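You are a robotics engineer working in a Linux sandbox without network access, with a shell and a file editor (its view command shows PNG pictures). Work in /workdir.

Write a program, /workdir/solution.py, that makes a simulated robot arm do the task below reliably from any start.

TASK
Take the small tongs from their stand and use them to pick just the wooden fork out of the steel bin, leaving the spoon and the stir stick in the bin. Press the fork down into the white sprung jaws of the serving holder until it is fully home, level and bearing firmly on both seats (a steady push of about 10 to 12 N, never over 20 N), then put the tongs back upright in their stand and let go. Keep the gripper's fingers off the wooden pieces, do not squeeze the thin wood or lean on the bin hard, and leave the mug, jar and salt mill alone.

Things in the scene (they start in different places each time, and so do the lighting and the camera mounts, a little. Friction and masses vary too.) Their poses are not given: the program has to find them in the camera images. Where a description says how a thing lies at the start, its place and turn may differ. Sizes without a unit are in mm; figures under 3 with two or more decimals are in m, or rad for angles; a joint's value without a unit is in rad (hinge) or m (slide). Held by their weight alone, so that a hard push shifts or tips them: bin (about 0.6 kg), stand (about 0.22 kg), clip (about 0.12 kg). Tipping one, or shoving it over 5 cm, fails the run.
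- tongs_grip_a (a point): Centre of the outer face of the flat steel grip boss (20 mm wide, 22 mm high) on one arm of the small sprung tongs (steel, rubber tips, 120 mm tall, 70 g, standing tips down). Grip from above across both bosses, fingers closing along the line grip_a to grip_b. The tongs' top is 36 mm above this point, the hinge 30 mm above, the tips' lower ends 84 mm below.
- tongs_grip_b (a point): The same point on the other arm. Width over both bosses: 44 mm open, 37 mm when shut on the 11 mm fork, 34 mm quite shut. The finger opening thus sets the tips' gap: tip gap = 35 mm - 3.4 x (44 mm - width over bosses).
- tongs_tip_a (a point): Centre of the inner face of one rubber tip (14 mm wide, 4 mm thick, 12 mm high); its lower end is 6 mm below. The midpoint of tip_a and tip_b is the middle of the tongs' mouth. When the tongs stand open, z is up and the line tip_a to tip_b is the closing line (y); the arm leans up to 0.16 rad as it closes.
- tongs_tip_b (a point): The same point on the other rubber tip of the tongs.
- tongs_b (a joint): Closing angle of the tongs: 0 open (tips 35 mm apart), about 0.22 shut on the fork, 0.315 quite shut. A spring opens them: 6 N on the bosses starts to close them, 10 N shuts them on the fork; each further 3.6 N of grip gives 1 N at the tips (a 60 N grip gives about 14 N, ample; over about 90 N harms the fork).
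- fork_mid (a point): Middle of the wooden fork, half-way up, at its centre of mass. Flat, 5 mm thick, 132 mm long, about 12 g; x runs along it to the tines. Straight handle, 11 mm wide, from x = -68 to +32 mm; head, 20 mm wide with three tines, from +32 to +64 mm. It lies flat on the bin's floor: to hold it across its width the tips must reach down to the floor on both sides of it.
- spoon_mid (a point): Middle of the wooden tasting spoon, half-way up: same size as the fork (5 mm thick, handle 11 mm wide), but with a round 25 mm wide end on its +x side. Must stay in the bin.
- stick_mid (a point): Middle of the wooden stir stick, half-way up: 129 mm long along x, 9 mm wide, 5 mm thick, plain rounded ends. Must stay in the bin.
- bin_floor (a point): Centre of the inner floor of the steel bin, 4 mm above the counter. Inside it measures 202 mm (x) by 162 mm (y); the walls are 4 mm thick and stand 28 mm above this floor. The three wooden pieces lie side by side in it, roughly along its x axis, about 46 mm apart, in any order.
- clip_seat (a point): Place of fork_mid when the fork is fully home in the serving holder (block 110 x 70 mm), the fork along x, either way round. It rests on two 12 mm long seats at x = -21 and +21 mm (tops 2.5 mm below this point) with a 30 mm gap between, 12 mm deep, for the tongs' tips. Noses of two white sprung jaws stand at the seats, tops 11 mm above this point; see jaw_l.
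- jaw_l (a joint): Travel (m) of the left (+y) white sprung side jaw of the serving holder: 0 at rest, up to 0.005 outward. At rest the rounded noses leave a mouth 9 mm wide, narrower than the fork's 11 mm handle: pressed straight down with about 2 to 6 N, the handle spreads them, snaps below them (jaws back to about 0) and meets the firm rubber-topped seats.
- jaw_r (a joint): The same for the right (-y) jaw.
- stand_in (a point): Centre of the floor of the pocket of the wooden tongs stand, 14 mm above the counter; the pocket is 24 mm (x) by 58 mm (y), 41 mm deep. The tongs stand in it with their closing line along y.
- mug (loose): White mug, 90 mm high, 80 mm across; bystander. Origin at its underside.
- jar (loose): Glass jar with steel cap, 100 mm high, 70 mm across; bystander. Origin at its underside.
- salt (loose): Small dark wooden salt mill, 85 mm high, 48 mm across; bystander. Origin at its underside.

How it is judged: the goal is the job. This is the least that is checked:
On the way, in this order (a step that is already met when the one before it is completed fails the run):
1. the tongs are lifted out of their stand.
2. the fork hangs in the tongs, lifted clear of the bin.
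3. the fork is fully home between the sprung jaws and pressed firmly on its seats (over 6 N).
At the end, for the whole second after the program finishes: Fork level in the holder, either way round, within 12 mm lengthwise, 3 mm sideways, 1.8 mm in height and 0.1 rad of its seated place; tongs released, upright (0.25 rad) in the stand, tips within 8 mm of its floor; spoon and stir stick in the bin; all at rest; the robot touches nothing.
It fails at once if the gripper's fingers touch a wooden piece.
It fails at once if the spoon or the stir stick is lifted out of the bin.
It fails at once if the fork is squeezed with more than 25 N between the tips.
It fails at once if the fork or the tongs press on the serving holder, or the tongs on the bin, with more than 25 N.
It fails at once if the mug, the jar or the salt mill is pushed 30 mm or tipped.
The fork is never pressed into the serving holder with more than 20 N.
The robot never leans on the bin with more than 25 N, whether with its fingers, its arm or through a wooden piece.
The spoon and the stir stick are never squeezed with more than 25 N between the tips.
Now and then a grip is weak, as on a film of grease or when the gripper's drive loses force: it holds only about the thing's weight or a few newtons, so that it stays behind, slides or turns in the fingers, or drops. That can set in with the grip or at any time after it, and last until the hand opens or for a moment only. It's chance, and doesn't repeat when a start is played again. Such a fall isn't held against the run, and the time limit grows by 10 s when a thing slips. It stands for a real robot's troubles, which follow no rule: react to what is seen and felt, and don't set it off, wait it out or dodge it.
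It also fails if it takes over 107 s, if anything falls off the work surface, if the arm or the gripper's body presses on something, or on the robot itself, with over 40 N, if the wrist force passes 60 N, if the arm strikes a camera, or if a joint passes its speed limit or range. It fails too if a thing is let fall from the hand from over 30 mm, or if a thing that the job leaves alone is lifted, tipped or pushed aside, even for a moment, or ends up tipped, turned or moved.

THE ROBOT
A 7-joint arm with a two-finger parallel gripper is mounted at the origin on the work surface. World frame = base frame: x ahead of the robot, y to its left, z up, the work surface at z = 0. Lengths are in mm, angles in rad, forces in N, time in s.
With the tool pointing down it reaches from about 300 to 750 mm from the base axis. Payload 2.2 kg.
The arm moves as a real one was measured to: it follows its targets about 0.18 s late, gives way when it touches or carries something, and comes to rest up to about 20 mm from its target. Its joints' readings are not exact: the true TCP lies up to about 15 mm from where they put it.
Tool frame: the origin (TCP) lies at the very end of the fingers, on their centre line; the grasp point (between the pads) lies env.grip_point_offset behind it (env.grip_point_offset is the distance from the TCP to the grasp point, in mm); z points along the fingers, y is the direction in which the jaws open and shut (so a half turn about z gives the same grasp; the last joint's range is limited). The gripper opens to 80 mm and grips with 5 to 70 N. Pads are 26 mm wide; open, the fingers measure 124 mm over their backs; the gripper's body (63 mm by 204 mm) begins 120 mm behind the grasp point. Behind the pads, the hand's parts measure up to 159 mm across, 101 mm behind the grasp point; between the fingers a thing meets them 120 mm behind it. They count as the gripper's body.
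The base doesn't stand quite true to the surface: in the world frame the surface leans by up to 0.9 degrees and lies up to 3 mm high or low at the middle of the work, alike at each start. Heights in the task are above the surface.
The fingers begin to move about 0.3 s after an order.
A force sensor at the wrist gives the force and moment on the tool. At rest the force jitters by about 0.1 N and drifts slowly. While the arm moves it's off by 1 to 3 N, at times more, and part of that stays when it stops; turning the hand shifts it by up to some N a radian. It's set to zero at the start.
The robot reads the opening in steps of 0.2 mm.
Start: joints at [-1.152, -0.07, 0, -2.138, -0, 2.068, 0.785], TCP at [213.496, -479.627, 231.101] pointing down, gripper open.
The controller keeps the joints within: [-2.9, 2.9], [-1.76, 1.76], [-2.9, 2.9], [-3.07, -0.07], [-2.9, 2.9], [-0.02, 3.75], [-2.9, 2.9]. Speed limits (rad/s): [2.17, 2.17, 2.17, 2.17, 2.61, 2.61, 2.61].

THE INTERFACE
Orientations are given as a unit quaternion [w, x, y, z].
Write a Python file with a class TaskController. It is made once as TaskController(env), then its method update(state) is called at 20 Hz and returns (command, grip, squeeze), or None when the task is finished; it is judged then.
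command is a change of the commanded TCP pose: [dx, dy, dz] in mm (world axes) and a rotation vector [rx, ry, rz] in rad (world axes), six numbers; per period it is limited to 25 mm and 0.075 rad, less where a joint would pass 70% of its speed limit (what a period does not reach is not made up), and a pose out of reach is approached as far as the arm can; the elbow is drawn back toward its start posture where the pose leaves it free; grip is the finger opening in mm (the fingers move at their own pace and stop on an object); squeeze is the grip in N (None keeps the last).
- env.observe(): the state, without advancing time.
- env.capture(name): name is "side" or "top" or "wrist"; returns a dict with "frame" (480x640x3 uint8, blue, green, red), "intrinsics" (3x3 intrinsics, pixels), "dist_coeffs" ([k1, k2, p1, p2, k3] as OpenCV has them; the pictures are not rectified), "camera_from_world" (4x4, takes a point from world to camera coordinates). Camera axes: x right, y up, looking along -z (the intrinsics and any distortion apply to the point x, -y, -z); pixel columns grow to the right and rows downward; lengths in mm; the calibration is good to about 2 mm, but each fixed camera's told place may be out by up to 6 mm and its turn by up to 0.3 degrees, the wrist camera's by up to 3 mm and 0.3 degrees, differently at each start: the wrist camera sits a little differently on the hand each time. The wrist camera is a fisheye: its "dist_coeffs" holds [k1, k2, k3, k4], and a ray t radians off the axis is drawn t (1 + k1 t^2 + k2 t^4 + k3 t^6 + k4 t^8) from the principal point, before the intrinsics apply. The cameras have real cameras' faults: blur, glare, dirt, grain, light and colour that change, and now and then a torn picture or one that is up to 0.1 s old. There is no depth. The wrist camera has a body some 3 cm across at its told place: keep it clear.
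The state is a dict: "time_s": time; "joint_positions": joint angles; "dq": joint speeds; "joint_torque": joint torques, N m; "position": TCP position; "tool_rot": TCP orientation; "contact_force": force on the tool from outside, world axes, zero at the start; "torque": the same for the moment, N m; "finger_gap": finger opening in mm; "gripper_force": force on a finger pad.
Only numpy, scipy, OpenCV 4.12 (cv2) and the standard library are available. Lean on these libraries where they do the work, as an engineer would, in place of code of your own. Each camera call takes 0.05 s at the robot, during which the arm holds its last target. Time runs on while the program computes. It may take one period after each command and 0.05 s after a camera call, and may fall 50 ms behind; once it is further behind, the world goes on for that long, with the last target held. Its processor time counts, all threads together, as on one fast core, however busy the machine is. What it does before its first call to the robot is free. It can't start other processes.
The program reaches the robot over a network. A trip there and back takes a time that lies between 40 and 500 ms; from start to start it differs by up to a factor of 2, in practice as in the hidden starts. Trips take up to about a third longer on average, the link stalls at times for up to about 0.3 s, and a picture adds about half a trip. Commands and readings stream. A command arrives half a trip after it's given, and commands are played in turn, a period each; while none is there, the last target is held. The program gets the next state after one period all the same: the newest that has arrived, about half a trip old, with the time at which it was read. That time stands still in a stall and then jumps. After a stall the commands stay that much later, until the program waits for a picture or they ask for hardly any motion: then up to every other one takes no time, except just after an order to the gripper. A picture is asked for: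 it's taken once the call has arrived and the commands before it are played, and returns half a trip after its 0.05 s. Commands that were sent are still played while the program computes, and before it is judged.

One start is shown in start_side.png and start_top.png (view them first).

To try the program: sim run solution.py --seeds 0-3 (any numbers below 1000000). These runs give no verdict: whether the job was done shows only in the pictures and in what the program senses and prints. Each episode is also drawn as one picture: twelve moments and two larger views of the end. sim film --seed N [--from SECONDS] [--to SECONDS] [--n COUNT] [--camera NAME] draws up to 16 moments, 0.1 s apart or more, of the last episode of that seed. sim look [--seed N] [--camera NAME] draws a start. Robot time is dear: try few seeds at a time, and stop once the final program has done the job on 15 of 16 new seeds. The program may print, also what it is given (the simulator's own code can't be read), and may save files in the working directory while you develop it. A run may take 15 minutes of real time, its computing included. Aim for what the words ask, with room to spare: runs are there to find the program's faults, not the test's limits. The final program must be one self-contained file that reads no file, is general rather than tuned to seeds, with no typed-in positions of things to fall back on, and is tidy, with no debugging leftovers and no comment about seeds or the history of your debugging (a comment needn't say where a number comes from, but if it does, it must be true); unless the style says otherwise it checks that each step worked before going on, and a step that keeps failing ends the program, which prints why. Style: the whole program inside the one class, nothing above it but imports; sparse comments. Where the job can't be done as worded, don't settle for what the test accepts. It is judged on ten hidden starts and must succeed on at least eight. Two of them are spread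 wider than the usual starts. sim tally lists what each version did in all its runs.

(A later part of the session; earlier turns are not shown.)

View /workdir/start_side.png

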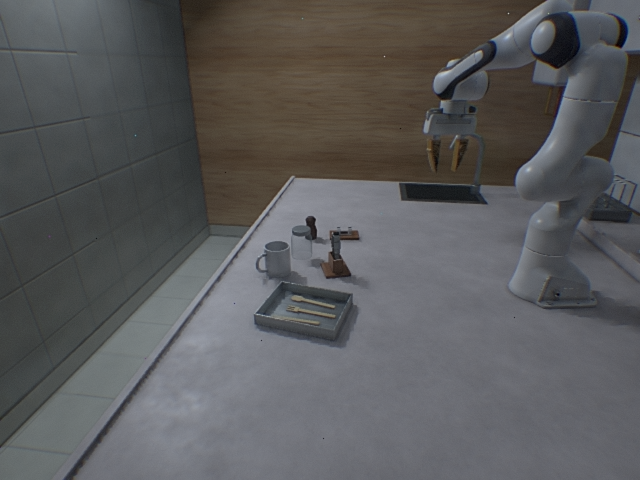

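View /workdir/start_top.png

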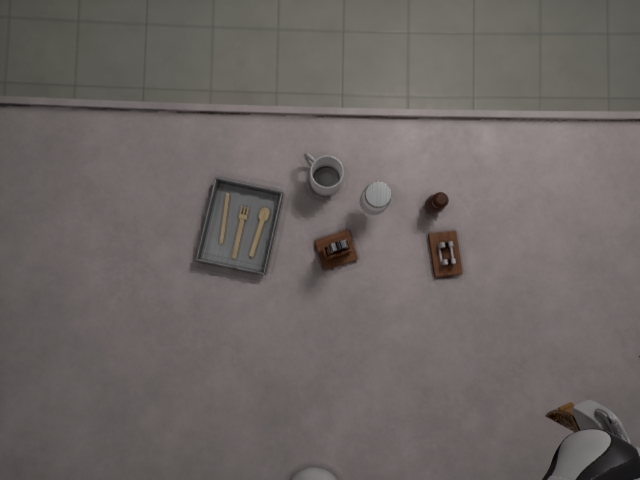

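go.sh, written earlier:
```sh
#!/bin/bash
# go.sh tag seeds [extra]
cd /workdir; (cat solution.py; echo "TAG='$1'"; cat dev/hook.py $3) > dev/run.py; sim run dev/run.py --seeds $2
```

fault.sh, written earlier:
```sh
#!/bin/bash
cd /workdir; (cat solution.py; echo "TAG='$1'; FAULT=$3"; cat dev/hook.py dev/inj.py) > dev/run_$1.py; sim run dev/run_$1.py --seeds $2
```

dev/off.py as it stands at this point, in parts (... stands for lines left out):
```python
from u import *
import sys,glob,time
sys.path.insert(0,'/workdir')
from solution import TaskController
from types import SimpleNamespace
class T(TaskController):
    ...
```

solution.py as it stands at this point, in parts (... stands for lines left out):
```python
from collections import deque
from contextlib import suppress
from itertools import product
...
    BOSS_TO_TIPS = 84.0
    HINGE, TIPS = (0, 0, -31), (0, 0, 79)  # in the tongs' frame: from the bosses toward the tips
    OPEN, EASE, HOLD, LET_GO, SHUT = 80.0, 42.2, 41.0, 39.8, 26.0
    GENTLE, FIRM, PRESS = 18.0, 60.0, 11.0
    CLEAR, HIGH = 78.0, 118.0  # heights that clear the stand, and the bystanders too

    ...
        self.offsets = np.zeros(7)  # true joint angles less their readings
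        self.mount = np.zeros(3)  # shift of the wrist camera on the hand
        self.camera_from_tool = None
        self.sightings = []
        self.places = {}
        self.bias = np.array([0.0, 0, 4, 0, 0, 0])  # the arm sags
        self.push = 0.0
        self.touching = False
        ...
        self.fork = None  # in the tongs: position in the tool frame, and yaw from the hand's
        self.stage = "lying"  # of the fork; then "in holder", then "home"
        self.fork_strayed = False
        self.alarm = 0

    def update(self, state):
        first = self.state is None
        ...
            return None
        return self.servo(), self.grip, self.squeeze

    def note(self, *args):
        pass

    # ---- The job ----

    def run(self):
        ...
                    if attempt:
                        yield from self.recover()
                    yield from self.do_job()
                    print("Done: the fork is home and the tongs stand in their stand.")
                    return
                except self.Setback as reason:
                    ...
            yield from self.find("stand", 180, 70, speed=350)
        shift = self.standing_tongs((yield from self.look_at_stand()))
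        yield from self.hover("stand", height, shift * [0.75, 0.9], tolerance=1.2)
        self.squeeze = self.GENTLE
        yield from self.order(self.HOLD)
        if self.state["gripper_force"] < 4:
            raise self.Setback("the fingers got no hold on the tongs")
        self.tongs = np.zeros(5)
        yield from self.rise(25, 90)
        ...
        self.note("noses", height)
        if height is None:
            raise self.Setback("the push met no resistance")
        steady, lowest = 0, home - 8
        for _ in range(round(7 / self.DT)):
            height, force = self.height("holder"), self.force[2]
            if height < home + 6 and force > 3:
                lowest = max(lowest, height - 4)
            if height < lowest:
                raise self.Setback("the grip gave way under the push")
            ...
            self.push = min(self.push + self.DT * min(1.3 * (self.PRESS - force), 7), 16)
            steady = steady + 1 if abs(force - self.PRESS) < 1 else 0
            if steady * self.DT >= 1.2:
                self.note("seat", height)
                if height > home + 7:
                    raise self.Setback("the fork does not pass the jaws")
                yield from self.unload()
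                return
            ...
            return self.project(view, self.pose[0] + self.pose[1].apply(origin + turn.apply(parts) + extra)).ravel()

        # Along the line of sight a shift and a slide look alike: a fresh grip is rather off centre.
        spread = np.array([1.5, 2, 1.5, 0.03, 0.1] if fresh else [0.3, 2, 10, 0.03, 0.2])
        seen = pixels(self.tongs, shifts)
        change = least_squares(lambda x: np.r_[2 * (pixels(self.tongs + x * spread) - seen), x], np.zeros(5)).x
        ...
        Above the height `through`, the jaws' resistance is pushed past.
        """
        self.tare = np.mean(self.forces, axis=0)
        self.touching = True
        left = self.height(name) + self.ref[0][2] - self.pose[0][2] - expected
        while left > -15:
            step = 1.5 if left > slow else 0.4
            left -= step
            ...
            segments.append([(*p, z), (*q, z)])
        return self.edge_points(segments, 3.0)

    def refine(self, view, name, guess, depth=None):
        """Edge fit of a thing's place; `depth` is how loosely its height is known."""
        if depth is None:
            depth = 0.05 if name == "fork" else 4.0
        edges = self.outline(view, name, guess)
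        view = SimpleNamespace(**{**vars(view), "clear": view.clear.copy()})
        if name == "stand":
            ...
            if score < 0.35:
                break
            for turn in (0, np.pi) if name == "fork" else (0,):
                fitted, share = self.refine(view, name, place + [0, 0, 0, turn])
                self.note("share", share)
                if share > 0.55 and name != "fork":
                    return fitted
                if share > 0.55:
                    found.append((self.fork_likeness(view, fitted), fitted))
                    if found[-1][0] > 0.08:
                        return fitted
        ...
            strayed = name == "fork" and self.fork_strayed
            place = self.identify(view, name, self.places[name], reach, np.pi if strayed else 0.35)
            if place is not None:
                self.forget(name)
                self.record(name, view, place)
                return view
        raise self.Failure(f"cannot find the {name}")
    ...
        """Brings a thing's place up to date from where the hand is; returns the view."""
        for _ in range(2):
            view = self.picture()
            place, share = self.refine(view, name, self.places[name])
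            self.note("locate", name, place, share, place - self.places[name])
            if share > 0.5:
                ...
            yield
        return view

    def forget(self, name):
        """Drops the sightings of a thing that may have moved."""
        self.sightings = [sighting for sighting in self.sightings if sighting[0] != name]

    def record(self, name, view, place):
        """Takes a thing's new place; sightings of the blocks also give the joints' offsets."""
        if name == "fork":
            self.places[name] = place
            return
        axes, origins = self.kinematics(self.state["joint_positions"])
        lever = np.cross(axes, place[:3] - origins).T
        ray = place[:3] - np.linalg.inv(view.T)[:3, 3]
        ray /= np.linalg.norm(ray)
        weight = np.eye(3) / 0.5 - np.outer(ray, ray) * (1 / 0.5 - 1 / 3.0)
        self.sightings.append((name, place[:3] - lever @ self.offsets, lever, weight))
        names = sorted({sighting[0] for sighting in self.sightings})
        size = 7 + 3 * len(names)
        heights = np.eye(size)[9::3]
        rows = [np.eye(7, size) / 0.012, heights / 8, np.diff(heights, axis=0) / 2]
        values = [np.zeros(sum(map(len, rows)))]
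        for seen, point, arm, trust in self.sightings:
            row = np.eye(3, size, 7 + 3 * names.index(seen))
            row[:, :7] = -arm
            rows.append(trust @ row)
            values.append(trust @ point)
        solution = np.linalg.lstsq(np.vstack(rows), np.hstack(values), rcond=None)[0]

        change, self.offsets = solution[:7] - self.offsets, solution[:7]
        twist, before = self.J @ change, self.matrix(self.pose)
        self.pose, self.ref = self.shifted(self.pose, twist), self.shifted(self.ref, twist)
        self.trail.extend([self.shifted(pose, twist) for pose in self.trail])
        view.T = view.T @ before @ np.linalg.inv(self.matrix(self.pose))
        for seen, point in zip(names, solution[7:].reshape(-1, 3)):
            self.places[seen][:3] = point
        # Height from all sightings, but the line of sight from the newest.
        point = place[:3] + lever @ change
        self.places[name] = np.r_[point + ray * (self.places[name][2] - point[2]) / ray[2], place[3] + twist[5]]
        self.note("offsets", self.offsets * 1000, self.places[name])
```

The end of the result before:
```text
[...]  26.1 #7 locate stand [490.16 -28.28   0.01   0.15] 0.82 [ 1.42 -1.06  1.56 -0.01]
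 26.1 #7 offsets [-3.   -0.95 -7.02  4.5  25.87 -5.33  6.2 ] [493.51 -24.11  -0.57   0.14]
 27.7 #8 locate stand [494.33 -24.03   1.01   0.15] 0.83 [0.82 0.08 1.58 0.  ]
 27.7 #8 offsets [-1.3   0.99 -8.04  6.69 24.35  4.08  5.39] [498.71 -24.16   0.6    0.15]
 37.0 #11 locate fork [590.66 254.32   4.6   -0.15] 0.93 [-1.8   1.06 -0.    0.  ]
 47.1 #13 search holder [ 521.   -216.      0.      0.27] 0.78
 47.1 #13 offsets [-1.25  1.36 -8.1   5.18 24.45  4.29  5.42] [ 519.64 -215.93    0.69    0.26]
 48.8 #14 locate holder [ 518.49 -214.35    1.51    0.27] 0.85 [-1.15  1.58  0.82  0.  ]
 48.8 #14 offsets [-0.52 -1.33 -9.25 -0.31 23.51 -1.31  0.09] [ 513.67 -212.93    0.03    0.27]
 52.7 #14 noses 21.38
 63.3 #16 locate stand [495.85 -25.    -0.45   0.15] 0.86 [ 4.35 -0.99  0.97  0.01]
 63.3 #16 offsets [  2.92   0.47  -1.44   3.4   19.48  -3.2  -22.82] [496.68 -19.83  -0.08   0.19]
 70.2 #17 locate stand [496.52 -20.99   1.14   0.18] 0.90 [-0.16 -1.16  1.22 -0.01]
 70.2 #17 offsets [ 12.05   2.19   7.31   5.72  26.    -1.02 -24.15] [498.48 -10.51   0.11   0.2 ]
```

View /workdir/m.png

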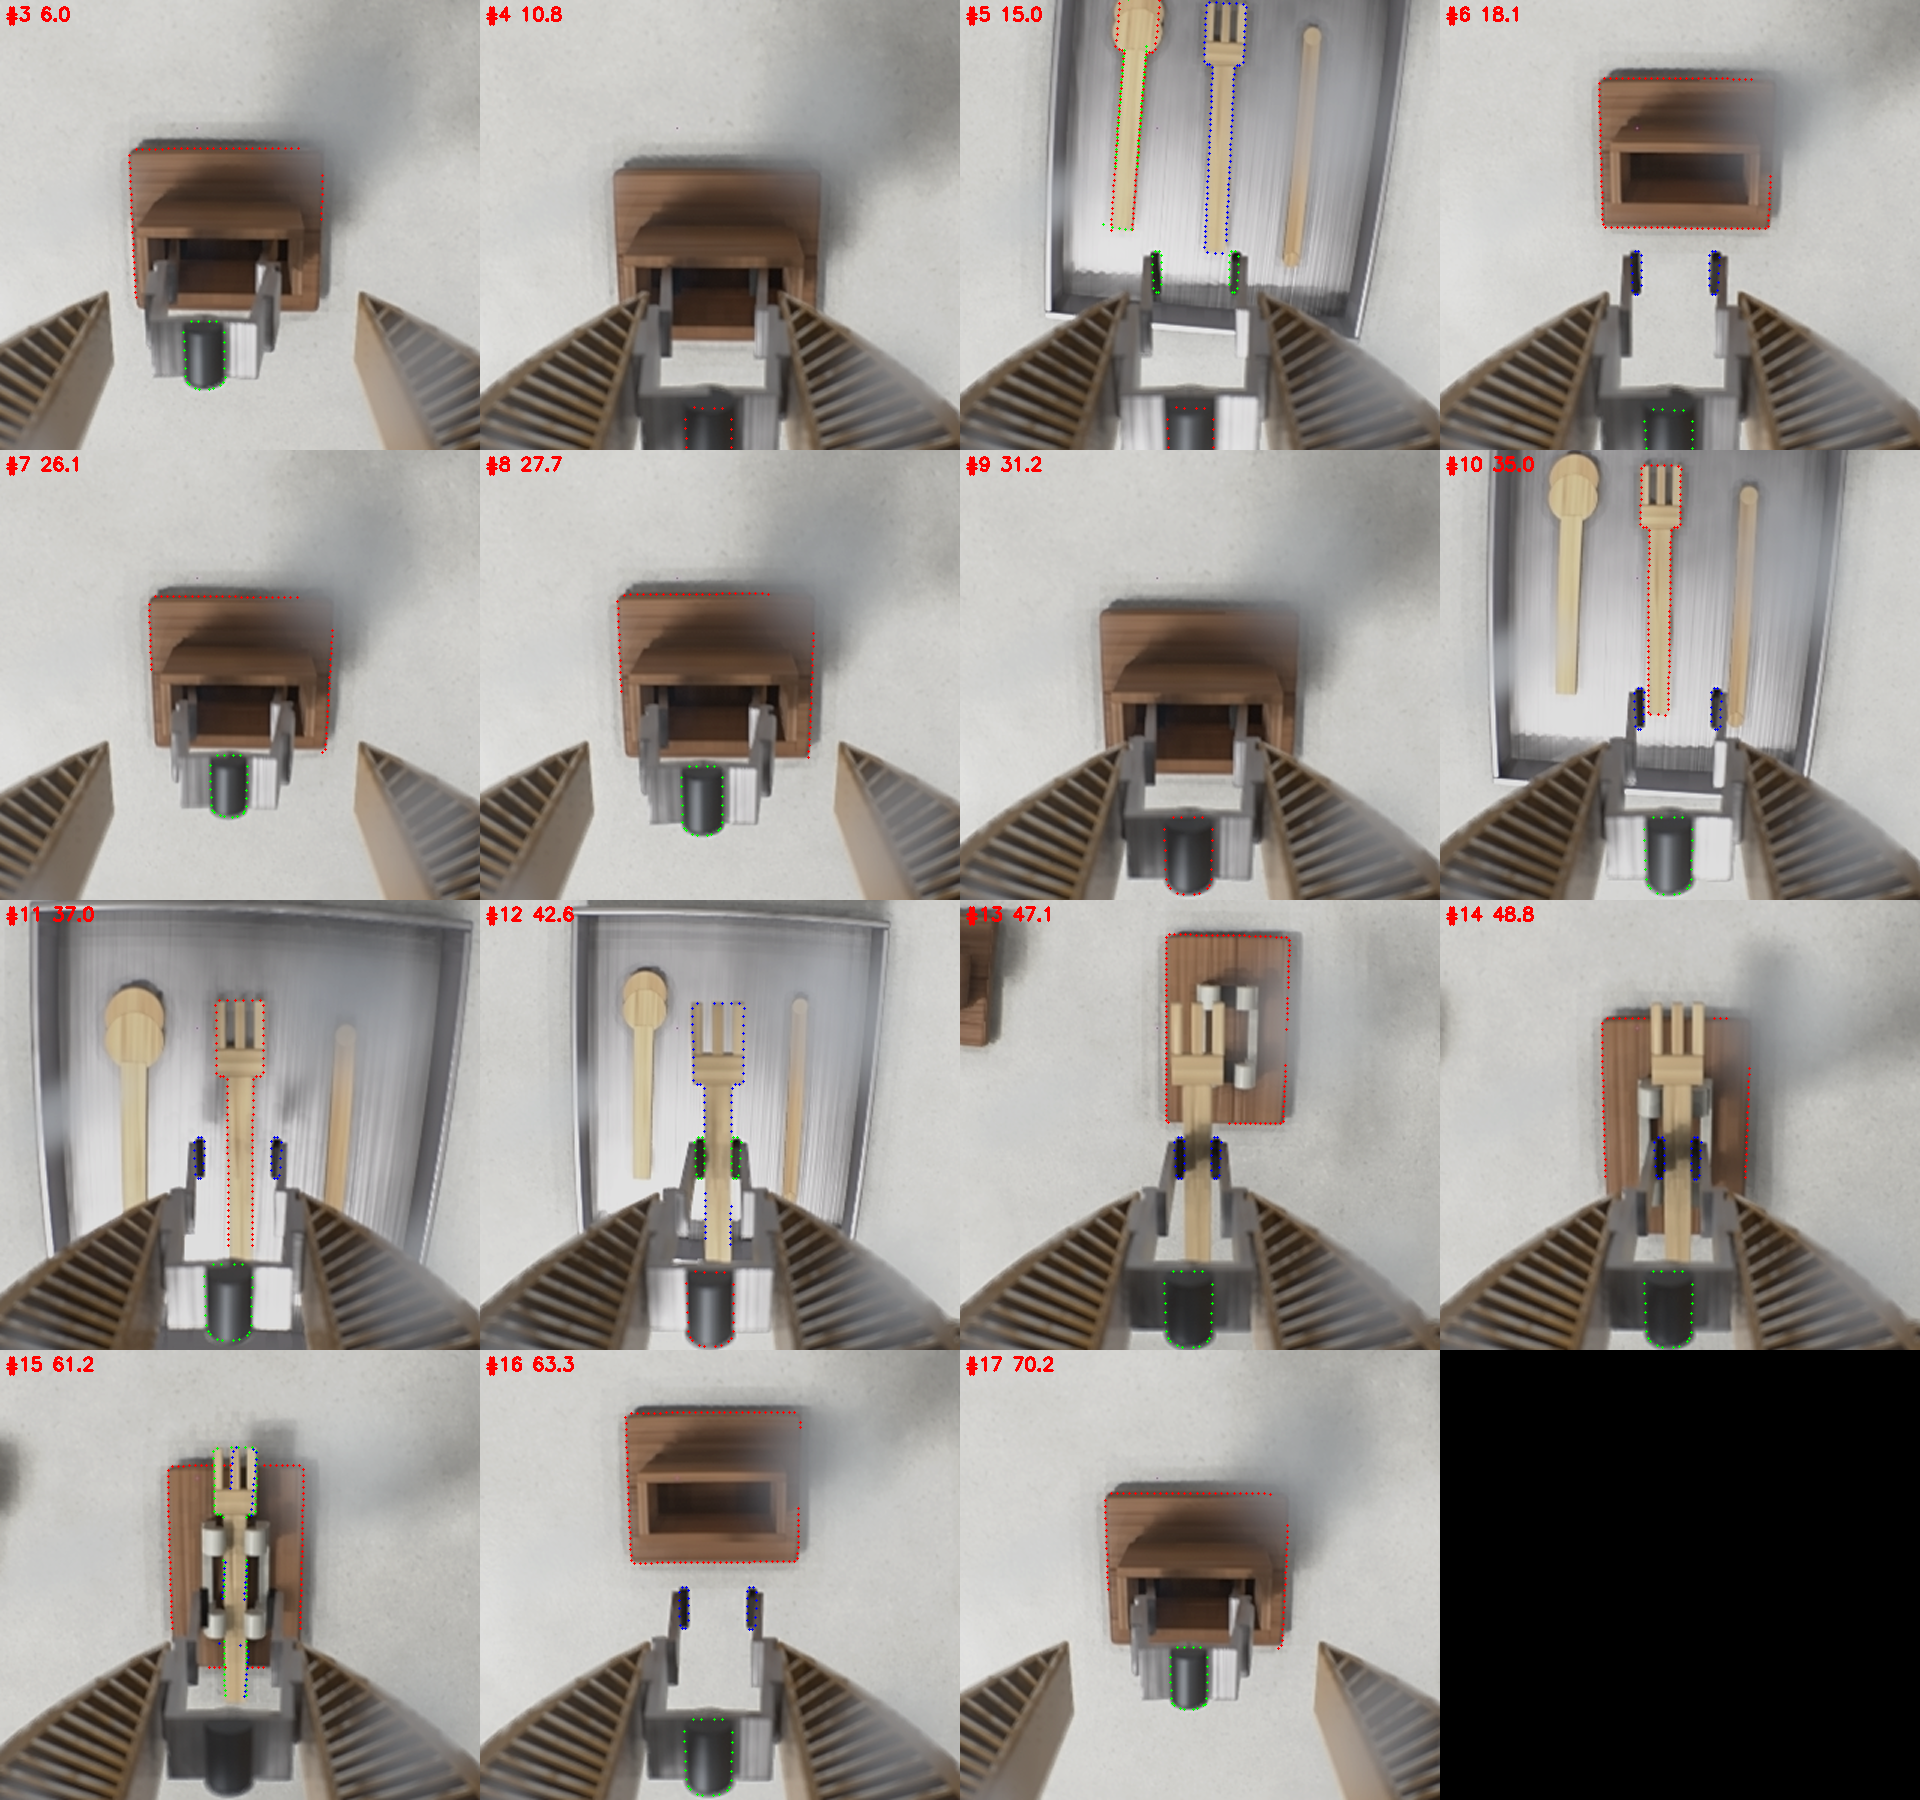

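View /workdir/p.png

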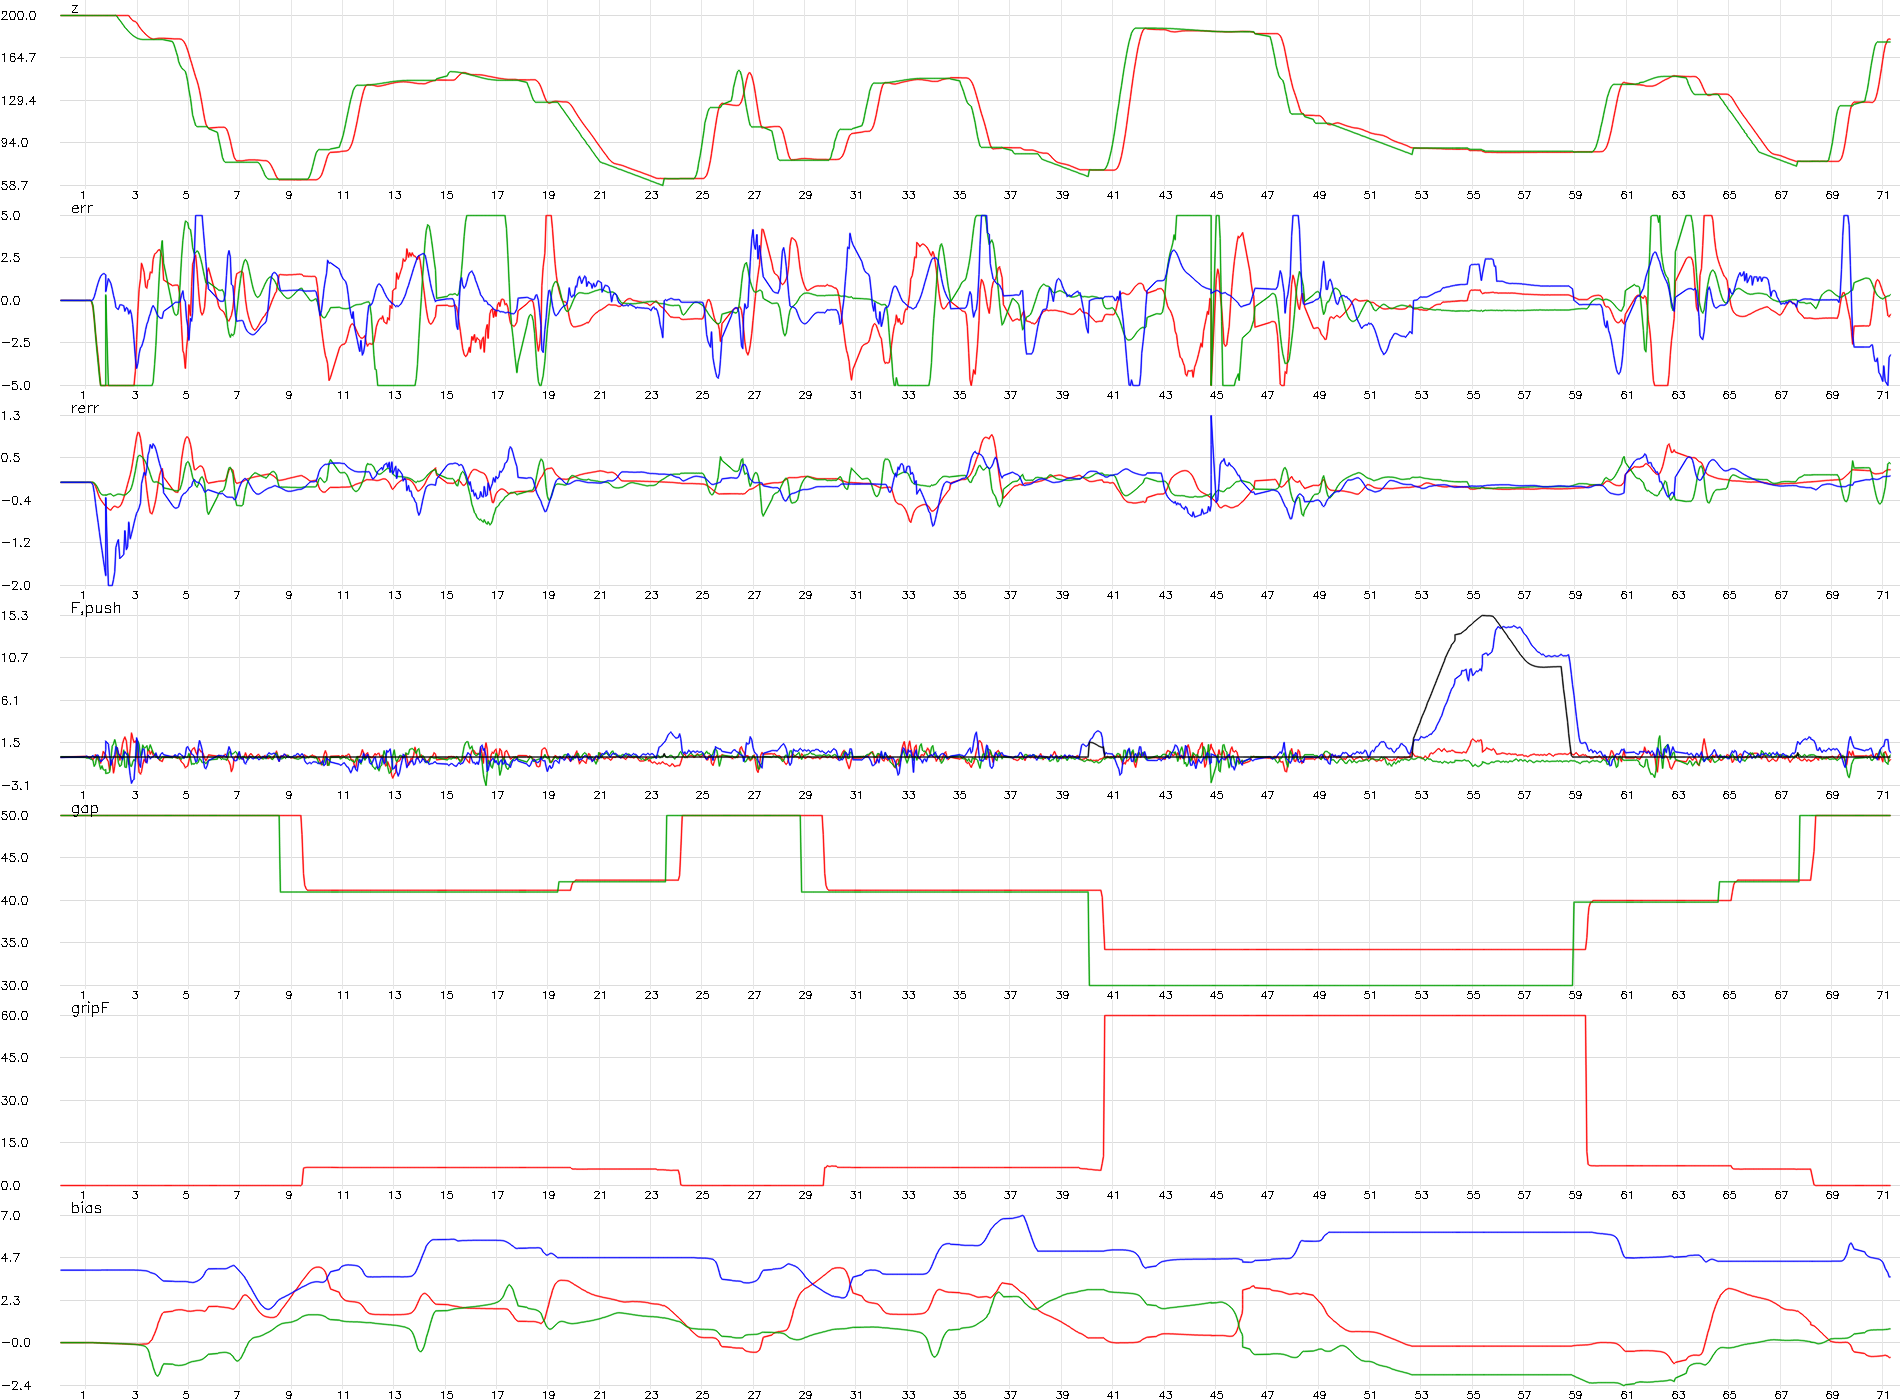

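```bash
cd /workdir; python3 - <<'E'
import pickle,glob
print(sorted(round(max(l[5] for l in pickle.load(open(f,'rb'))[0]),1) for f in glob.glob('data/[edg]*_*') ))
exec(open('dev/ed.py').read())
sub("18.0, 60.0, 11.0","18.0, 66.0, 11.0")
sub("steady, lowest = 0, home - 8","steady, lowest = 0, home - 10")
sub("height - 4)","height - 6)")
sub("7), 16)","7), 15)")
sub("0.1] if fresh else [0.3","0.1] if fresh and abs(hinge[0]) < 5 else [0.3")
sub('''self.refine(view, name, place + [0, 0, 0, turn])''','''self.refine(view, name, place + [0, 0, 0, turn], 4.0)''')
sub('''                if share > 0.55:
                    found''','''                if share > 0.4 and name == "fork":
                    found''')
sub('''    def refine(self, view, name, guess, depth=None):
        """Edge fit of a thing's place; `depth` is how loosely its height is known."""
        if depth is None:
            depth = 0.05 if name == "fork" else 4.0
''','''    def refine(self, view, name, guess, depth):
        """Edge fit of a thing's place; `depth` is how loosely its height is known."""
''')
sub("self.refine(view, name, self.places[name])",'self.refine(view, name, self.places[name], 0.05 if name == "fork" else 4.0)')
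rep('    def forget',None,'''    def record(self, name, view, place):
        """Takes a thing's new place: its line of sight from this view, its height from all that is known."""
        ray = place[:3] - np.linalg.inv(view.T)[:3, 3]
        ray /= np.linalg.norm(ray)
        if name != "fork":
            place = self.adjust(name, view, place, ray)
        self.places[name] = place + np.r_[ray, 0] * (self.places[name][2] - place[2]) / ray[2]
        self.note("offsets", self.offsets * 1000, self.places[name])

    def adjust(self, name, view, place, ray):
        """Solves anew for the joints' offsets and the blocks' places; returns the corrected sighting."""
        axes, origins = self.kinematics(self.state["joint_positions"])
        lever = np.cross(axes, place[:3] - origins).T
        weight = np.eye(3) / 0.6 - np.outer(ray, ray) * (1 / 0.6 - 1 / 3.0)
        self.sightings.append(((name, self.handled[name]), place[:3] - lever @ self.offsets, lever, weight))
        marks = sorted({sighting[0] for sighting in self.sightings})
        size = 7 + 3 * len(marks)
        heights = np.eye(size)[9::3]
        rows = [np.eye(7, size) / 0.012, heights / 8, np.diff(heights, axis=0) / 2]
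        values = [np.zeros(sum(map(len, rows)))]
        for mark, point, arm, trust in self.sightings:
            row = np.eye(3, size, 7 + 3 * marks.index(mark))
            row[:, :7] = -arm
            rows.append(trust @ row)
            values.append(trust @ point)
        solution = np.linalg.lstsq(np.vstack(rows), np.hstack(values), rcond=None)[0]

        change, self.offsets = solution[:7] - self.offsets, solution[:7]
        twist, before = self.J @ change, self.matrix(self.pose)
        self.pose, self.ref = self.shifted(self.pose, twist), self.shifted(self.ref, twist)
        self.trail.extend([self.shifted(pose, twist) for pose in self.trail])
        view.T = view.T @ before @ np.linalg.inv(self.matrix(self.pose))
        for (seen, _), point in zip(marks, solution[7:].reshape(-1, 3)):
            self.places[seen][:3] = point
        return place + np.r_[lever @ change, twist[5]]
''')
sub("                self.forget(name)\n","")
sub('''        self.sightings = []
''','''        self.sightings = []
        self.handled = Counter()  # a thing that was touched may have moved: it counts as a new landmark
''')
sub("import deque","import Counter, deque")
sub('''        self.touching = True
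''','''        self.touching = True
        self.handled[name] += 1
''')
sub('''        self.squeeze = self.GENTLE
        yield from self.order(self.HOLD)
''','''        self.squeeze = self.GENTLE
        self.handled["stand"] += 1
        yield from self.order(self.HOLD)
''')
sub('''                self.note("seat", height)
''','''                self.note("seat", height)
                self.pressed_with = force
''')
sub('''        self.alarm = 0
''','''        self.pressed_with = 0.0
        self.alarm = 0
''')
sub('''print("Done: the fork is home and the tongs stand in their stand.")''','''print(f"Done: fork pressed home with {self.pressed_with:.1f} N, tongs back in their stand.")''')
save()
E
cp solution.py dev/noted.py
cat > dev/strip.py <<'E'
import re
s=open('/workdir/dev/noted.py').read()
s=s.replace('    def note(self, *args):\n        pass\n\n','')
s=re.sub(r'(?m)^ *self\.note\(.*\)\n','',s)
open('/workdir/solution.py','w').write(s)
E
sed -i 's/cat solution.py/cat dev\/noted.py/' dev/go.sh dev/fault.sh; sed -i 's#/workdir/solution.py#/workdir/dev/noted.py#g' dev/ed.py; sed -i 's/from solution import/from noted import/' dev/off.py; python3 dev/strip.py; cat -n solution.py | sed -n 1,470p; awk 'length>120' solution.py
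```

```text
[np.float64(11.8), np.float64(11.8), np.float64(12.0), np.float64(12.0), np.float64(12.2), np.float64(12.3), np.float64(12.3), np.float64(12.4), np.float64(12.5), np.float64(12.7), np.float64(12.7), np.float64(12.8), np.float64(12.8), np.float64(12.8), np.float64(12.8), np.float64(12.9), np.float64(13.0)]
     1	from collections import Counter, deque
     2	from contextlib import suppress
     3	from itertools import product
     4	from types import SimpleNamespace
     5	
     6	import cv2
     7	import numpy as np
     8	from scipy.optimize import least_squares
     9	from scipy.spatial.transform import Rotation
    10	
    11	
    12	class TaskController:
    13	    """Moves the fork from the bin into the serving holder with the tongs.
    14	
    15	    The plan is a generator that runs one step per period and sets a reference pose, which a
    16	    friction-compensating servo follows. A thing's place is [x, y, z of its underside, yaw].
    17	    """
    18	
    19	    class Failure(Exception):
    20	        """The job cannot go on."""
    21	
    22	    class Setback(Exception):
    23	        """A step went wrong and can be made good."""
    24	
    25	    DT = 0.05
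    26	    UP = np.array([0.0, 0.0, 1.0])
    27	
    28	    # Arm: modified DH rows (a, d, alpha), and the impedance and friction it shows.
    29	    DH = [(0, 333, 0), (0, 0, -np.pi / 2), (0, 316, np.pi / 2), (82.5, 0, np.pi / 2),
    30	          (-82.5, 384, -np.pi / 2), (0, 0, np.pi / 2), (88, 0, np.pi / 2)]
    31	    FLANGE, TCP = 107.0, 312.3
    32	    JOINT_STIFFNESS = np.diag([40.0, 30, 50, 25, 35, 25, 10])
    33	    FLANGE_STIFFNESS = np.diag([400.0, 400, 400, 15, 15, 15])
    34	    FRICTION = 0.9 * np.array([0.8, 1.1, 0.7, 1.0, 0.83, 0.53, 0.5])
    35	    WORKSPACE = (525, 0, 0, 0), (270, 520)  # middle and half size of what the arm can reach
    36	    LAG = 9  # periods from a reference to its reading
    37	
    38	    # Plan views as boxes (x0, x1, y0, y1, colour), painted in order.
    39	    SHAPES = {
    40	        "holder": [(-55, 55, -35, 35, 1), (-28, 28, -16, 16, 0), (-15, 15, -11, 11, 0.7)],
    41	        "stand": [(-40, 40, -45, 45, 1), (-12, 12, -27, 27, 0.2)],
    42	        "fork": [(-68, 32, -5.5, 5.5, 1), (32, 64, -10, 10, 1), (44, 64, 2, 6, 0), (44, 64, -6, -2, 0)],
    43	        "spoon": [(-68, 32, -5.5, 5.5, 1), (32, 64, -7, 7, 1), (36, 60, -12, 12, 1)],
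    44	        "stick": [(-68, 64, -4.5, 4.5, 1)],
    45	    }
    46	    BLOCKS = {"holder": (54.5, 34.5, 9.5), "stand": (39.0, 43.9, 12.5)}  # half length, half width, height
    47	    FORK_OUTLINE = [(-68, -5.5), (32, -5.5), (32, -10), (64, -10), (64, 10), (32, 10), (32, 5.5), (-68, 5.5)]
    48	    BIN_FLOOR, SEAT, POCKET_FLOOR, POCKET_RIM = 4.0, 24.0, 14.0, 55.0
    49	    BOSS_TO_TIPS = 84.0
    50	    HINGE, TIPS = (0, 0, -31), (0, 0, 79)  # in the tongs' frame: from the bosses toward the tips
    51	    OPEN, EASE, HOLD, LET_GO, SHUT = 80.0, 42.2, 41.0, 39.8, 26.0
    52	    GENTLE, FIRM, PRESS = 18.0, 66.0, 11.0
    53	    CLEAR, HIGH = 78.0, 118.0  # heights that clear the stand, and the bystanders too
    54	
    55	    def __init__(self, env):
    56	        self.env = env
    57	        self.plan = self.run()
    58	        self.state = None
    59	        self.grip, self.squeeze = self.OPEN, self.GENTLE
    60	        self.offsets = np.zeros(7)  # true joint angles less their readings
    61	        self.mount = np.zeros(3)  # shift of the wrist camera on the hand
    62	        self.camera_from_tool = None
    63	        self.sightings = []
    64	        self.handled = Counter()  # a thing that was touched may have moved: it counts as a new landmark
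    65	        self.places = {}
    66	        self.bias = np.array([0.0, 0, 4, 0, 0, 0])  # the arm sags
    67	        self.push = 0.0
    68	        self.touching = False
    69	        self.tare = np.zeros(3)
    70	        self.forces = deque(maxlen=6)
    71	        self.tongs = None  # in the hand: x, y, z from the grasp point, roll, pitch
    72	        self.fork = None  # in the tongs: position in the tool frame, and yaw from the hand's
    73	        self.stage = "lying"  # of the fork; then "in holder", then "home"
    74	        self.fork_strayed = False
    75	        self.pressed_with = 0.0
    76	        self.alarm = 0
    77	
    78	    def update(self, state):
    79	        first = self.state is None
    80	        self.read(state)
    81	        if first:
    82	            self.ref = self.sent = self.pose
    83	            self.trail = deque([self.pose] * (self.LAG + 1), maxlen=self.LAG + 1)
    84	        try:
    85	            trouble = self.watch()
    86	            if trouble:
    87	                self.plan.throw(self.Setback(trouble))
    88	            else:
    89	                next(self.plan)
    90	        except StopIteration:
    91	            return None
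    92	        return self.servo(), self.grip, self.squeeze
    93	
    94	    # ---- The job ----
    95	
    96	    def run(self):
    97	        try:
    98	            self.calibrate_mount()
    99	            yield from self.survey()
   100	            for attempt in range(6):
   101	                try:
   102	                    if attempt:
   103	                        yield from self.recover()
   104	                    yield from self.do_job()
   105	                    print(f"Done: fork pressed home with {self.pressed_with:.1f} N, tongs back in their stand.")
   106	                    return
   107	                except self.Setback as reason:
   108	                    print(f"At {self.state['time_s']:.0f} s {reason}.")
   109	            raise self.Failure("too many setbacks")
   110	        except self.Failure as reason:
   111	            print(f"Stopped: {reason}.")
   112	            if self.tongs is not None:
   113	                with suppress(self.Setback, self.Failure):
   114	                    yield from self.recover()
   115	
   116	    def do_job(self):
   117	        if self.stage != "home" and self.tongs is None:
   118	            yield from self.take_tongs()
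   119	        if self.stage == "lying":
   120	            yield from self.pick_fork()
   121	            yield from self.seat_fork()
   122	        elif self.stage == "in holder":
   123	            yield from self.press_from_above()
   124	        if self.tongs is not None:
   125	            yield from self.return_tongs()
   126	        else:
   127	            self.standing_tongs((yield from self.look_at_stand()))
   128	        yield from self.rise(50, 150)
   129	        yield from self.wait(0.4)
   130	
   131	    def recover(self):
   132	        """Frees the tongs and stands them in their stand, so that they can be gripped afresh."""
   133	        supported = self.touching
   134	        yield from self.unload()
   135	        if self.fork is not None:
   136	            if self.pinching() and not supported:
   137	                yield from self.rise(self.HIGH - self.height("fork"))
   138	                yield from self.hover("fork", self.HIGH, tolerance=None)
   139	                yield from self.hover("fork", 25, tolerance=3)
   140	                yield from self.touch("fork", 0, slow=15)
   141	            self.places["fork"] = self.carried_place()
   142	            if self.in_holder(self.places["fork"]):
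   143	                self.stage = "in holder"
   144	            self.fork, self.fork_strayed = None, True
   145	        if self.tongs is None or self.hand_empty():
   146	            self.tongs = None
   147	            yield from self.order(self.OPEN)
   148	            yield from self.rise(155 - self.height("stand"))
   149	            return
   150	        if self.grip == self.SHUT:
   151	            yield from self.order(self.LET_GO)
   152	        yield from self.rise(self.CLEAR + 15 - self.height("stand"), 90)
   153	        yield from self.return_tongs()
   154	
   155	    def survey(self):
   156	        """Rough places; for the fork, any of the wooden pieces will do."""
   157	        scores = dict.fromkeys(("holder", "stand", "fork"), 0.0)
   158	        for camera in ("top", "top", "wrist"):
   159	            if camera == "wrist":
   160	                yield from self.move((np.array([450.0, 0, 420]), Rotation.from_euler("x", np.pi)), 300)
   161	                yield from self.settle(10)
   162	            view = self.picture(camera)
   163	            for name in scores:
   164	                place, score = next(self.search(view, name, *self.WORKSPACE, 3.0, np.pi))
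   165	                if score > scores[name]:
   166	                    self.places[name], scores[name] = place, score
   167	                self.cover_box(view, self.places[name], (-40, 40), (-25, 25), [0])
   168	            if min(scores.values()) > 0.62:
   169	                return
   170	        if min(scores.values()) < 0.4:
   171	            raise self.Failure(f"cannot find the {min(scores, key=scores.get)}")
   172	
   173	    def look_at_stand(self):
   174	        yield from self.hover("stand", 155, tolerance=None)
   175	        yield from self.hover("stand", 108, tolerance=3)
   176	        return (yield from self.locate("stand"))
   177	
   178	    def take_tongs(self):
   179	        height = self.POCKET_FLOOR + self.BOSS_TO_TIPS - self.env.grip_point_offset
   180	        if not self.sightings:
   181	            yield from self.find("stand", 180, 70, speed=350)
   182	        shift = self.standing_tongs((yield from self.look_at_stand()))
   183	        yield from self.hover("stand", height, shift * [0.75, 0.9], tolerance=1.2)
   184	        self.squeeze = self.GENTLE
   185	        self.handled["stand"] += 1
   186	        yield from self.order(self.HOLD)
   187	        if self.state["gripper_force"] < 4:
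   188	            raise self.Setback("the fingers got no hold on the tongs")
   189	        self.tongs = np.zeros(5)
   190	        yield from self.rise(25, 90)
   191	        yield from self.settle(10)
   192	        if self.spot_held(self.picture(), self.HINGE, 20)[0] > 6:
   193	            yield from self.touch("stand", self.POCKET_FLOOR, slow=15)
   194	            self.tongs = None
   195	            raise self.Setback("the tongs slid in the fingers as they were lifted")
   196	        yield from self.rise(self.CLEAR - self.height("stand"), 110)
   197	        yield from self.wait(0.15)
   198	
   199	    def pick_fork(self):
   200	        self.places["fork"][2] = self.places["stand"][2] + self.BIN_FLOOR
   201	        view = yield from self.find("fork", self.HIGH if self.fork_strayed else self.CLEAR, 130)
   202	        self.check_tongs(view, fresh=True)
   203	        yield from self.hover("fork", 55, tolerance=None)
   204	        yield from self.hover("fork", 20, tolerance=2.5)
   205	        self.check_tongs((yield from self.locate("fork")))
   206	        yield from self.hover("fork", 13, tolerance=1.5)
   207	        height = yield from self.touch("fork", 0, slow=9)
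   208	        if height is None or height > 9:
   209	            raise self.Setback("the tips did not find the floor beside the fork")
   210	        self.grip, self.squeeze = self.SHUT, self.GENTLE
   211	        yield from self.bear(1.5, 0.4)
   212	        self.squeeze = self.FIRM
   213	        for _ in range(40):
   214	            yield from self.bear(1.5, self.DT)
   215	            if self.state["gripper_force"] > 0.9 * self.FIRM:
   216	                break
   217	        else:
   218	            raise self.Setback("the grip stayed weak")
   219	        if not self.pinching():
   220	            raise self.Setback("the tongs did not shut on the fork")
   221	        self.carry(self.places["fork"])
   222	        # The tips centre and square the handle, and reach a little lower when shut.
   223	        self.fork[1:] = self.tips()[1], self.tips()[2] + 1, self.fork[3] - self.half_turn(self.fork[3])
   224	        yield from self.rise(self.HIGH, 150)
   225	        yield from self.settle(10)
   226	        view = self.picture()
   227	        self.check_tongs(view)
   228	        place, share = self.refine(view, "fork", self.carried_place(), 0.05)
   229	        if share > 0.6:
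   230	            self.carry(place)
   231	
   232	    def seat_fork(self):
   233	        view = yield from self.find("holder", self.HIGH, 70)
   234	        self.check_tongs(view)
   235	        yield from self.hover("holder", self.CLEAR, tolerance=None)
   236	        yield from self.hover("holder", self.SEAT + 25, tolerance=2)
   237	        self.check_tongs((yield from self.locate("holder")))
   238	        yield from self.hover("holder", self.SEAT + 18, tolerance=1)
   239	        yield from self.press(self.SEAT)
   240	        self.fork = None
   241	        yield from self.leave_holder()
   242	
   243	    def press_from_above(self):
   244	        """For a fork that was left in the holder unpressed: pushes on it with the shut tips."""
   245	        view = yield from self.find("holder", self.CLEAR, 50)
   246	        self.check_tongs(view, fresh=True)
   247	        if not self.seen_in_holder(view, 4.0):
   248	            raise self.fork_missing()
   249	        self.grip, self.squeeze = self.SHUT, self.FIRM
   250	        yield from self.hover("holder", self.SEAT + 30, tolerance=2)
   251	        self.check_tongs((yield from self.locate("holder")))
   252	        yield from self.hover("holder", self.SEAT + 23, tolerance=1)
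   253	        yield from self.press(self.SEAT + 5)
   254	        yield from self.leave_holder()
   255	
   256	    def press(self, home):
   257	        """Pushes the fork through the jaws and holds it steadily on its seats."""
   258	        height = yield from self.touch("holder", home, slow=18, through=home + 6)
   259	        if height is None:
   260	            raise self.Setback("the push met no resistance")
   261	        steady, lowest = 0, home - 10
   262	        for _ in range(round(7 / self.DT)):
   263	            height, force = self.height("holder"), self.force[2]
   264	            if height < home + 6 and force > 3:
   265	                lowest = max(lowest, height - 6)
   266	            if height < lowest:
   267	                raise self.Setback("the grip gave way under the push")
   268	            self.ref = np.r_[self.ref[0][:2], min(self.ref[0][2], self.pose[0][2] + 1)], self.ref[1]
   269	            self.push = min(self.push + self.DT * min(1.3 * (self.PRESS - force), 7), 15)
   270	            steady = steady + 1 if abs(force - self.PRESS) < 1 else 0
   271	            if steady * self.DT >= 1.2:
   272	                self.pressed_with = force
   273	                if height > home + 7:
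   274	                    raise self.Setback("the fork does not pass the jaws")
   275	                yield from self.unload()
   276	                return
   277	            yield
   278	        raise self.Setback("the push did not come to bear")
   279	
   280	    def leave_holder(self):
   281	        self.stage = "in holder"
   282	        yield from self.order(self.LET_GO)
   283	        yield from self.rise(self.CLEAR - self.height("holder"), 110)
   284	        yield from self.settle(10)
   285	        if not self.seen_in_holder(self.picture(), 1.0):
   286	            yield from self.hover("holder", self.CLEAR, (-50, 25), tolerance=10)
   287	            if not self.seen_in_holder(self.picture(), 1.0):
   288	                raise self.fork_missing()
   289	        self.stage = "home"
   290	
   291	    def fork_missing(self):
   292	        self.stage, self.fork_strayed, self.places["fork"] = "lying", True, self.places["holder"].copy()
   293	        return self.Setback("the fork is not seen in the holder")
   294	
   295	    def seen_in_holder(self, view, depth):
   296	        holder, share = self.refine(view, "holder", self.places["holder"], 0.5)
   297	        if share > 0.5:
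   298	            self.places["holder"] = holder
   299	        for seat in (-21, 21):
   300	            self.cover_box(view, self.places["holder"], (seat - 6, seat + 6), (-10, 10), (24, 34))
   301	        place, share = max((self.refine(view, "fork", self.places["holder"] + [0, 0, self.SEAT, turn], depth)
   302	                            for turn in (0, np.pi)), key=lambda result: result[1])
   303	        return (share > 0.55 or self.fork_likeness(view, place) > 0.05) and self.in_holder(place)
   304	
   305	    def in_holder(self, place):
   306	        holder = self.places["holder"]
   307	        x, y, _ = self.placed(place[:3] - holder[:3], [0, 0, 0, -holder[3]])
   308	        return abs(x) < 10 and abs(y) < 3 and abs(self.half_turn(place[3] - holder[3])) < 0.08
   309	
   310	    def return_tongs(self):
   311	        yield from self.hover("stand", self.CLEAR + 8, (-30, 0), tolerance=6)
   312	        self.follow_tongs((yield from self.locate("stand")))
   313	        yield from self.hover("stand", self.POCKET_RIM + 14, tolerance=2)
   314	        self.grip = self.EASE
   315	        height = yield from self.touch("stand", self.POCKET_FLOOR)
   316	        if height is not None and height > self.POCKET_FLOOR + 20:
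   317	            raise self.Setback("the tongs caught on the stand's rim")
   318	        yield from self.unload()
   319	        self.tongs = None
   320	        yield from self.order(self.OPEN)
   321	        yield from self.rise(125 - self.height("stand"), 150)
   322	        yield from self.settle(10)
   323	        self.standing_tongs((yield from self.locate("stand")))
   324	
   325	    # ---- What the hand holds ----
   326	
   327	    def mouth(self):
   328	        """Gap between the tongs' tips; the pads give a little under load."""
   329	        width = self.state["finger_gap"] + 0.5 + 0.038 * self.state["gripper_force"]
   330	        return float(np.clip(35 - 3.4 * (44 - width), 0, 35))
   331	
   332	    def hand_empty(self):
   333	        return self.state["gripper_force"] < 0.3 and self.state["finger_gap"] < self.grip + 0.8
   334	
   335	    def pinching(self):
   336	        return 5 < self.mouth() < 17
   337	
   338	    def watch(self):
   339	        """Says what the fingers have lost, if anything."""
   340	        trouble = None
   341	        if self.tongs is not None and self.hand_empty():
   342	            trouble = "the tongs left the fingers"
   343	        elif self.fork is not None and not self.pinching():
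   344	            trouble = "the tongs lost their hold on the fork"
   345	        self.alarm = self.alarm + 1 if trouble else 0
   346	        return trouble if self.alarm == 4 else None
   347	
   348	    def tongs_frame(self, tongs):
   349	        """Origin between the bosses and axes of the held tongs, in the tool frame."""
   350	        return tongs[:3] - [0, 0, self.env.grip_point_offset], Rotation.from_rotvec([*tongs[3:], 0])
   351	
   352	    def tips(self):
   353	        origin, turn = self.tongs_frame(self.tongs)
   354	        return origin + turn.apply([0, 0, self.BOSS_TO_TIPS])
   355	
   356	    def work_frame(self):
   357	        """What is being steered, in the tool frame: the TCP, the tips' ends or the fork."""
   358	        if self.tongs is None:
   359	            return np.zeros(3), Rotation.identity()
   360	        if self.fork is None:
   361	            return self.tips(), Rotation.from_rotvec([0, self.tongs[4], 0])
   362	        x, y, z, yaw = self.fork
   363	        along = (x + self.tips()[0]) / 2 - 1.5 * np.cos(yaw)  # the head well clear of the jaws
   364	        return np.array([along, y - np.tan(yaw) * (along - x), z]), Rotation.from_euler("z", -self.half_turn(yaw))
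   365	
   366	    def height(self, name):
   367	        return (self.pose[0] + self.pose[1].apply(self.work_frame()[0]))[2] - self.places[name][2]
   368	
   369	    def heading(self):
   370	        x, y, _ = self.pose[1].apply([1, 0, 0])
   371	        return np.arctan2(y, x)
   372	
   373	    @staticmethod
   374	    def half_turn(yaw):
   375	        return (yaw + np.pi / 2) % np.pi - np.pi / 2
   376	
   377	    def carry(self, place):
   378	        self.fork = np.r_[self.pose[1].inv().apply(place[:3] - self.pose[0]), place[3] - self.heading()]
   379	
   380	    def carried_place(self):
   381	        return np.r_[self.pose[0] + self.pose[1].apply(self.fork[:3]), self.fork[3] + self.heading()]
   382	
   383	    def follow_tongs(self, view, fresh=False):
   384	        """Updates the tongs' pose in the hand; returns how far they seem to have moved."""
   385	        parts = np.array([self.HINGE, self.TIPS], float)
   386	        hinge = self.spot_held(view, self.HINGE, 20)
   387	        tips = self.spot_held(view, self.TIPS, 3.5 if abs(hinge[0]) < 1.5 else 28)  # they cannot go far alone
   388	        shifts = np.c_[[hinge, tips], [0, 0]]
   389	
   390	        def pixels(tongs, extra=0):
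   391	            origin, turn = self.tongs_frame(tongs)
   392	            return self.project(view, self.pose[0] + self.pose[1].apply(origin + turn.apply(parts) + extra)).ravel()
   393	
   394	        # Along the line of sight a shift and a slide look alike: a fresh grip is rather off centre.
   395	        spread = np.array([1.5, 2, 1.5, 0.03, 0.1] if fresh and abs(hinge[0]) < 5 else [0.3, 2, 10, 0.03, 0.2])
   396	        seen = pixels(self.tongs, shifts)
   397	        change = least_squares(lambda x: np.r_[2 * (pixels(self.tongs + x * spread) - seen), x], np.zeros(5)).x
   398	        self.tongs = self.tongs + change * spread
   399	        return np.abs(shifts[:, 0]).max()
   400	
   401	    def check_tongs(self, view, fresh=False):
   402	        moved = self.follow_tongs(view, fresh)
   403	        if (np.abs(self.tongs[[0, 2, 4]]) > [5, 6, 0.3]).any() if fresh else moved > 4:
   404	            raise self.Setback("the tongs have slipped in the fingers")
   405	
   406	    # ---- Motion ----
   407	
   408	    def kinematics(self, q):
   409	        """The joints' axes and origins; the last axis is the tool's."""
   410	        frame, axes, origins = np.eye(4), [], []
   411	        for (a, d, alpha), angle in zip(self.DH, q):
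   412	            ca, sa, c, s = np.cos(alpha), np.sin(alpha), np.cos(angle), np.sin(angle)
   413	            frame = frame @ [[c, -s, 0, a], [s * ca, c * ca, -sa, -d * sa],
   414	                             [s * sa, c * sa, ca, d * ca], [0, 0, 0, 1]]
   415	            axes.append(frame[:3, 2])
   416	            origins.append(frame[:3, 3])
   417	        return np.array(axes), np.array(origins)
   418	
   419	    def jacobian(self, q, reach):
   420	        axes, origins = self.kinematics(q)
   421	        return np.vstack([np.cross(axes, origins[-1] + reach * axes[-1] - origins).T, axes.T])
   422	
   423	    @staticmethod
   424	    def shifted(pose, twist):
   425	        return pose[0] + twist[:3], Rotation.from_rotvec(twist[3:]) * pose[1]
   426	
   427	    @staticmethod
   428	    def between(start, end):
   429	        return np.r_[end[0] - start[0], (end[1] * start[1].inv()).as_rotvec()]
   430	
   431	    def read(self, state):
   432	        self.state = state
   433	        self.J = self.jacobian(state["joint_positions"], self.TCP)
   434	        self.told = np.array(state["position"]), Rotation.from_quat(state["tool_rot"], scalar_first=True)
   435	        self.pose = self.shifted(self.told, self.J @ self.offsets)
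   436	        self.forces.append(np.array(state["contact_force"]))
   437	        self.force = np.mean(list(self.forces)[-2:], axis=0) - self.tare
   438	
   439	    def servo(self):
   440	        """Leads the soft arm by what its friction, its sag and the wanted push need."""
   441	        self.trail.append(self.ref)
   442	        error = self.between(self.pose, self.trail[0])
   443	        if self.touching:
   444	            error[2] = 0
   445	        travel = self.between(self.trail[0], self.ref)
   446	        error /= 1 + (np.linalg.norm(travel[:3]) / 12) ** 2 + (np.linalg.norm(travel[3:]) / 0.03) ** 2
   447	        limit = np.repeat([4, 0.015], 3)
   448	        if not self.push:
   449	            self.bias = np.clip(self.bias + 1.3 * self.DT * np.clip(error, -limit, limit), -5 * limit, 5 * limit)
   450	
   451	        inverse = np.linalg.pinv(self.J)
   452	        flange = self.jacobian(self.state["joint_positions"], self.FLANGE) * np.repeat([1e-3, 1], 3)[:, None]
   453	        stiffness = self.JOINT_STIFFNESS + flange.T @ self.FLANGE_STIFFNESS @ flange
   454	        heading = inverse @ (14 * self.between(self.trail[-2], self.ref) + error)
   455	        torque = self.FRICTION * np.clip(heading / 0.006, -1, 1) - 1e-3 * self.push * self.J[2]
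   456	        lead = np.linalg.lstsq(stiffness @ inverse, torque, rcond=None)[0]
   457	
   458	        step = self.between(self.sent, self.shifted(self.ref, lead + self.bias - self.J @ self.offsets))
   459	        step /= max(1, np.linalg.norm(step[:3]) / 24, np.linalg.norm(step[3:]) / 0.07,
   460	                    np.abs(inverse @ step).max() / 0.06)
   461	        self.sent = self.shifted(self.sent, step)
   462	        return step
   463	
   464	    def wait(self, seconds):
   465	        for _ in range(round(seconds / self.DT)):
   466	            yield
   467	
   468	    def move(self, goal, speed):
   469	        start, twist = self.ref, self.between(self.ref, goal)
   470	        distance, angle = np.linalg.norm(twist[:3]), np.linalg.norm(twist[3:])
```

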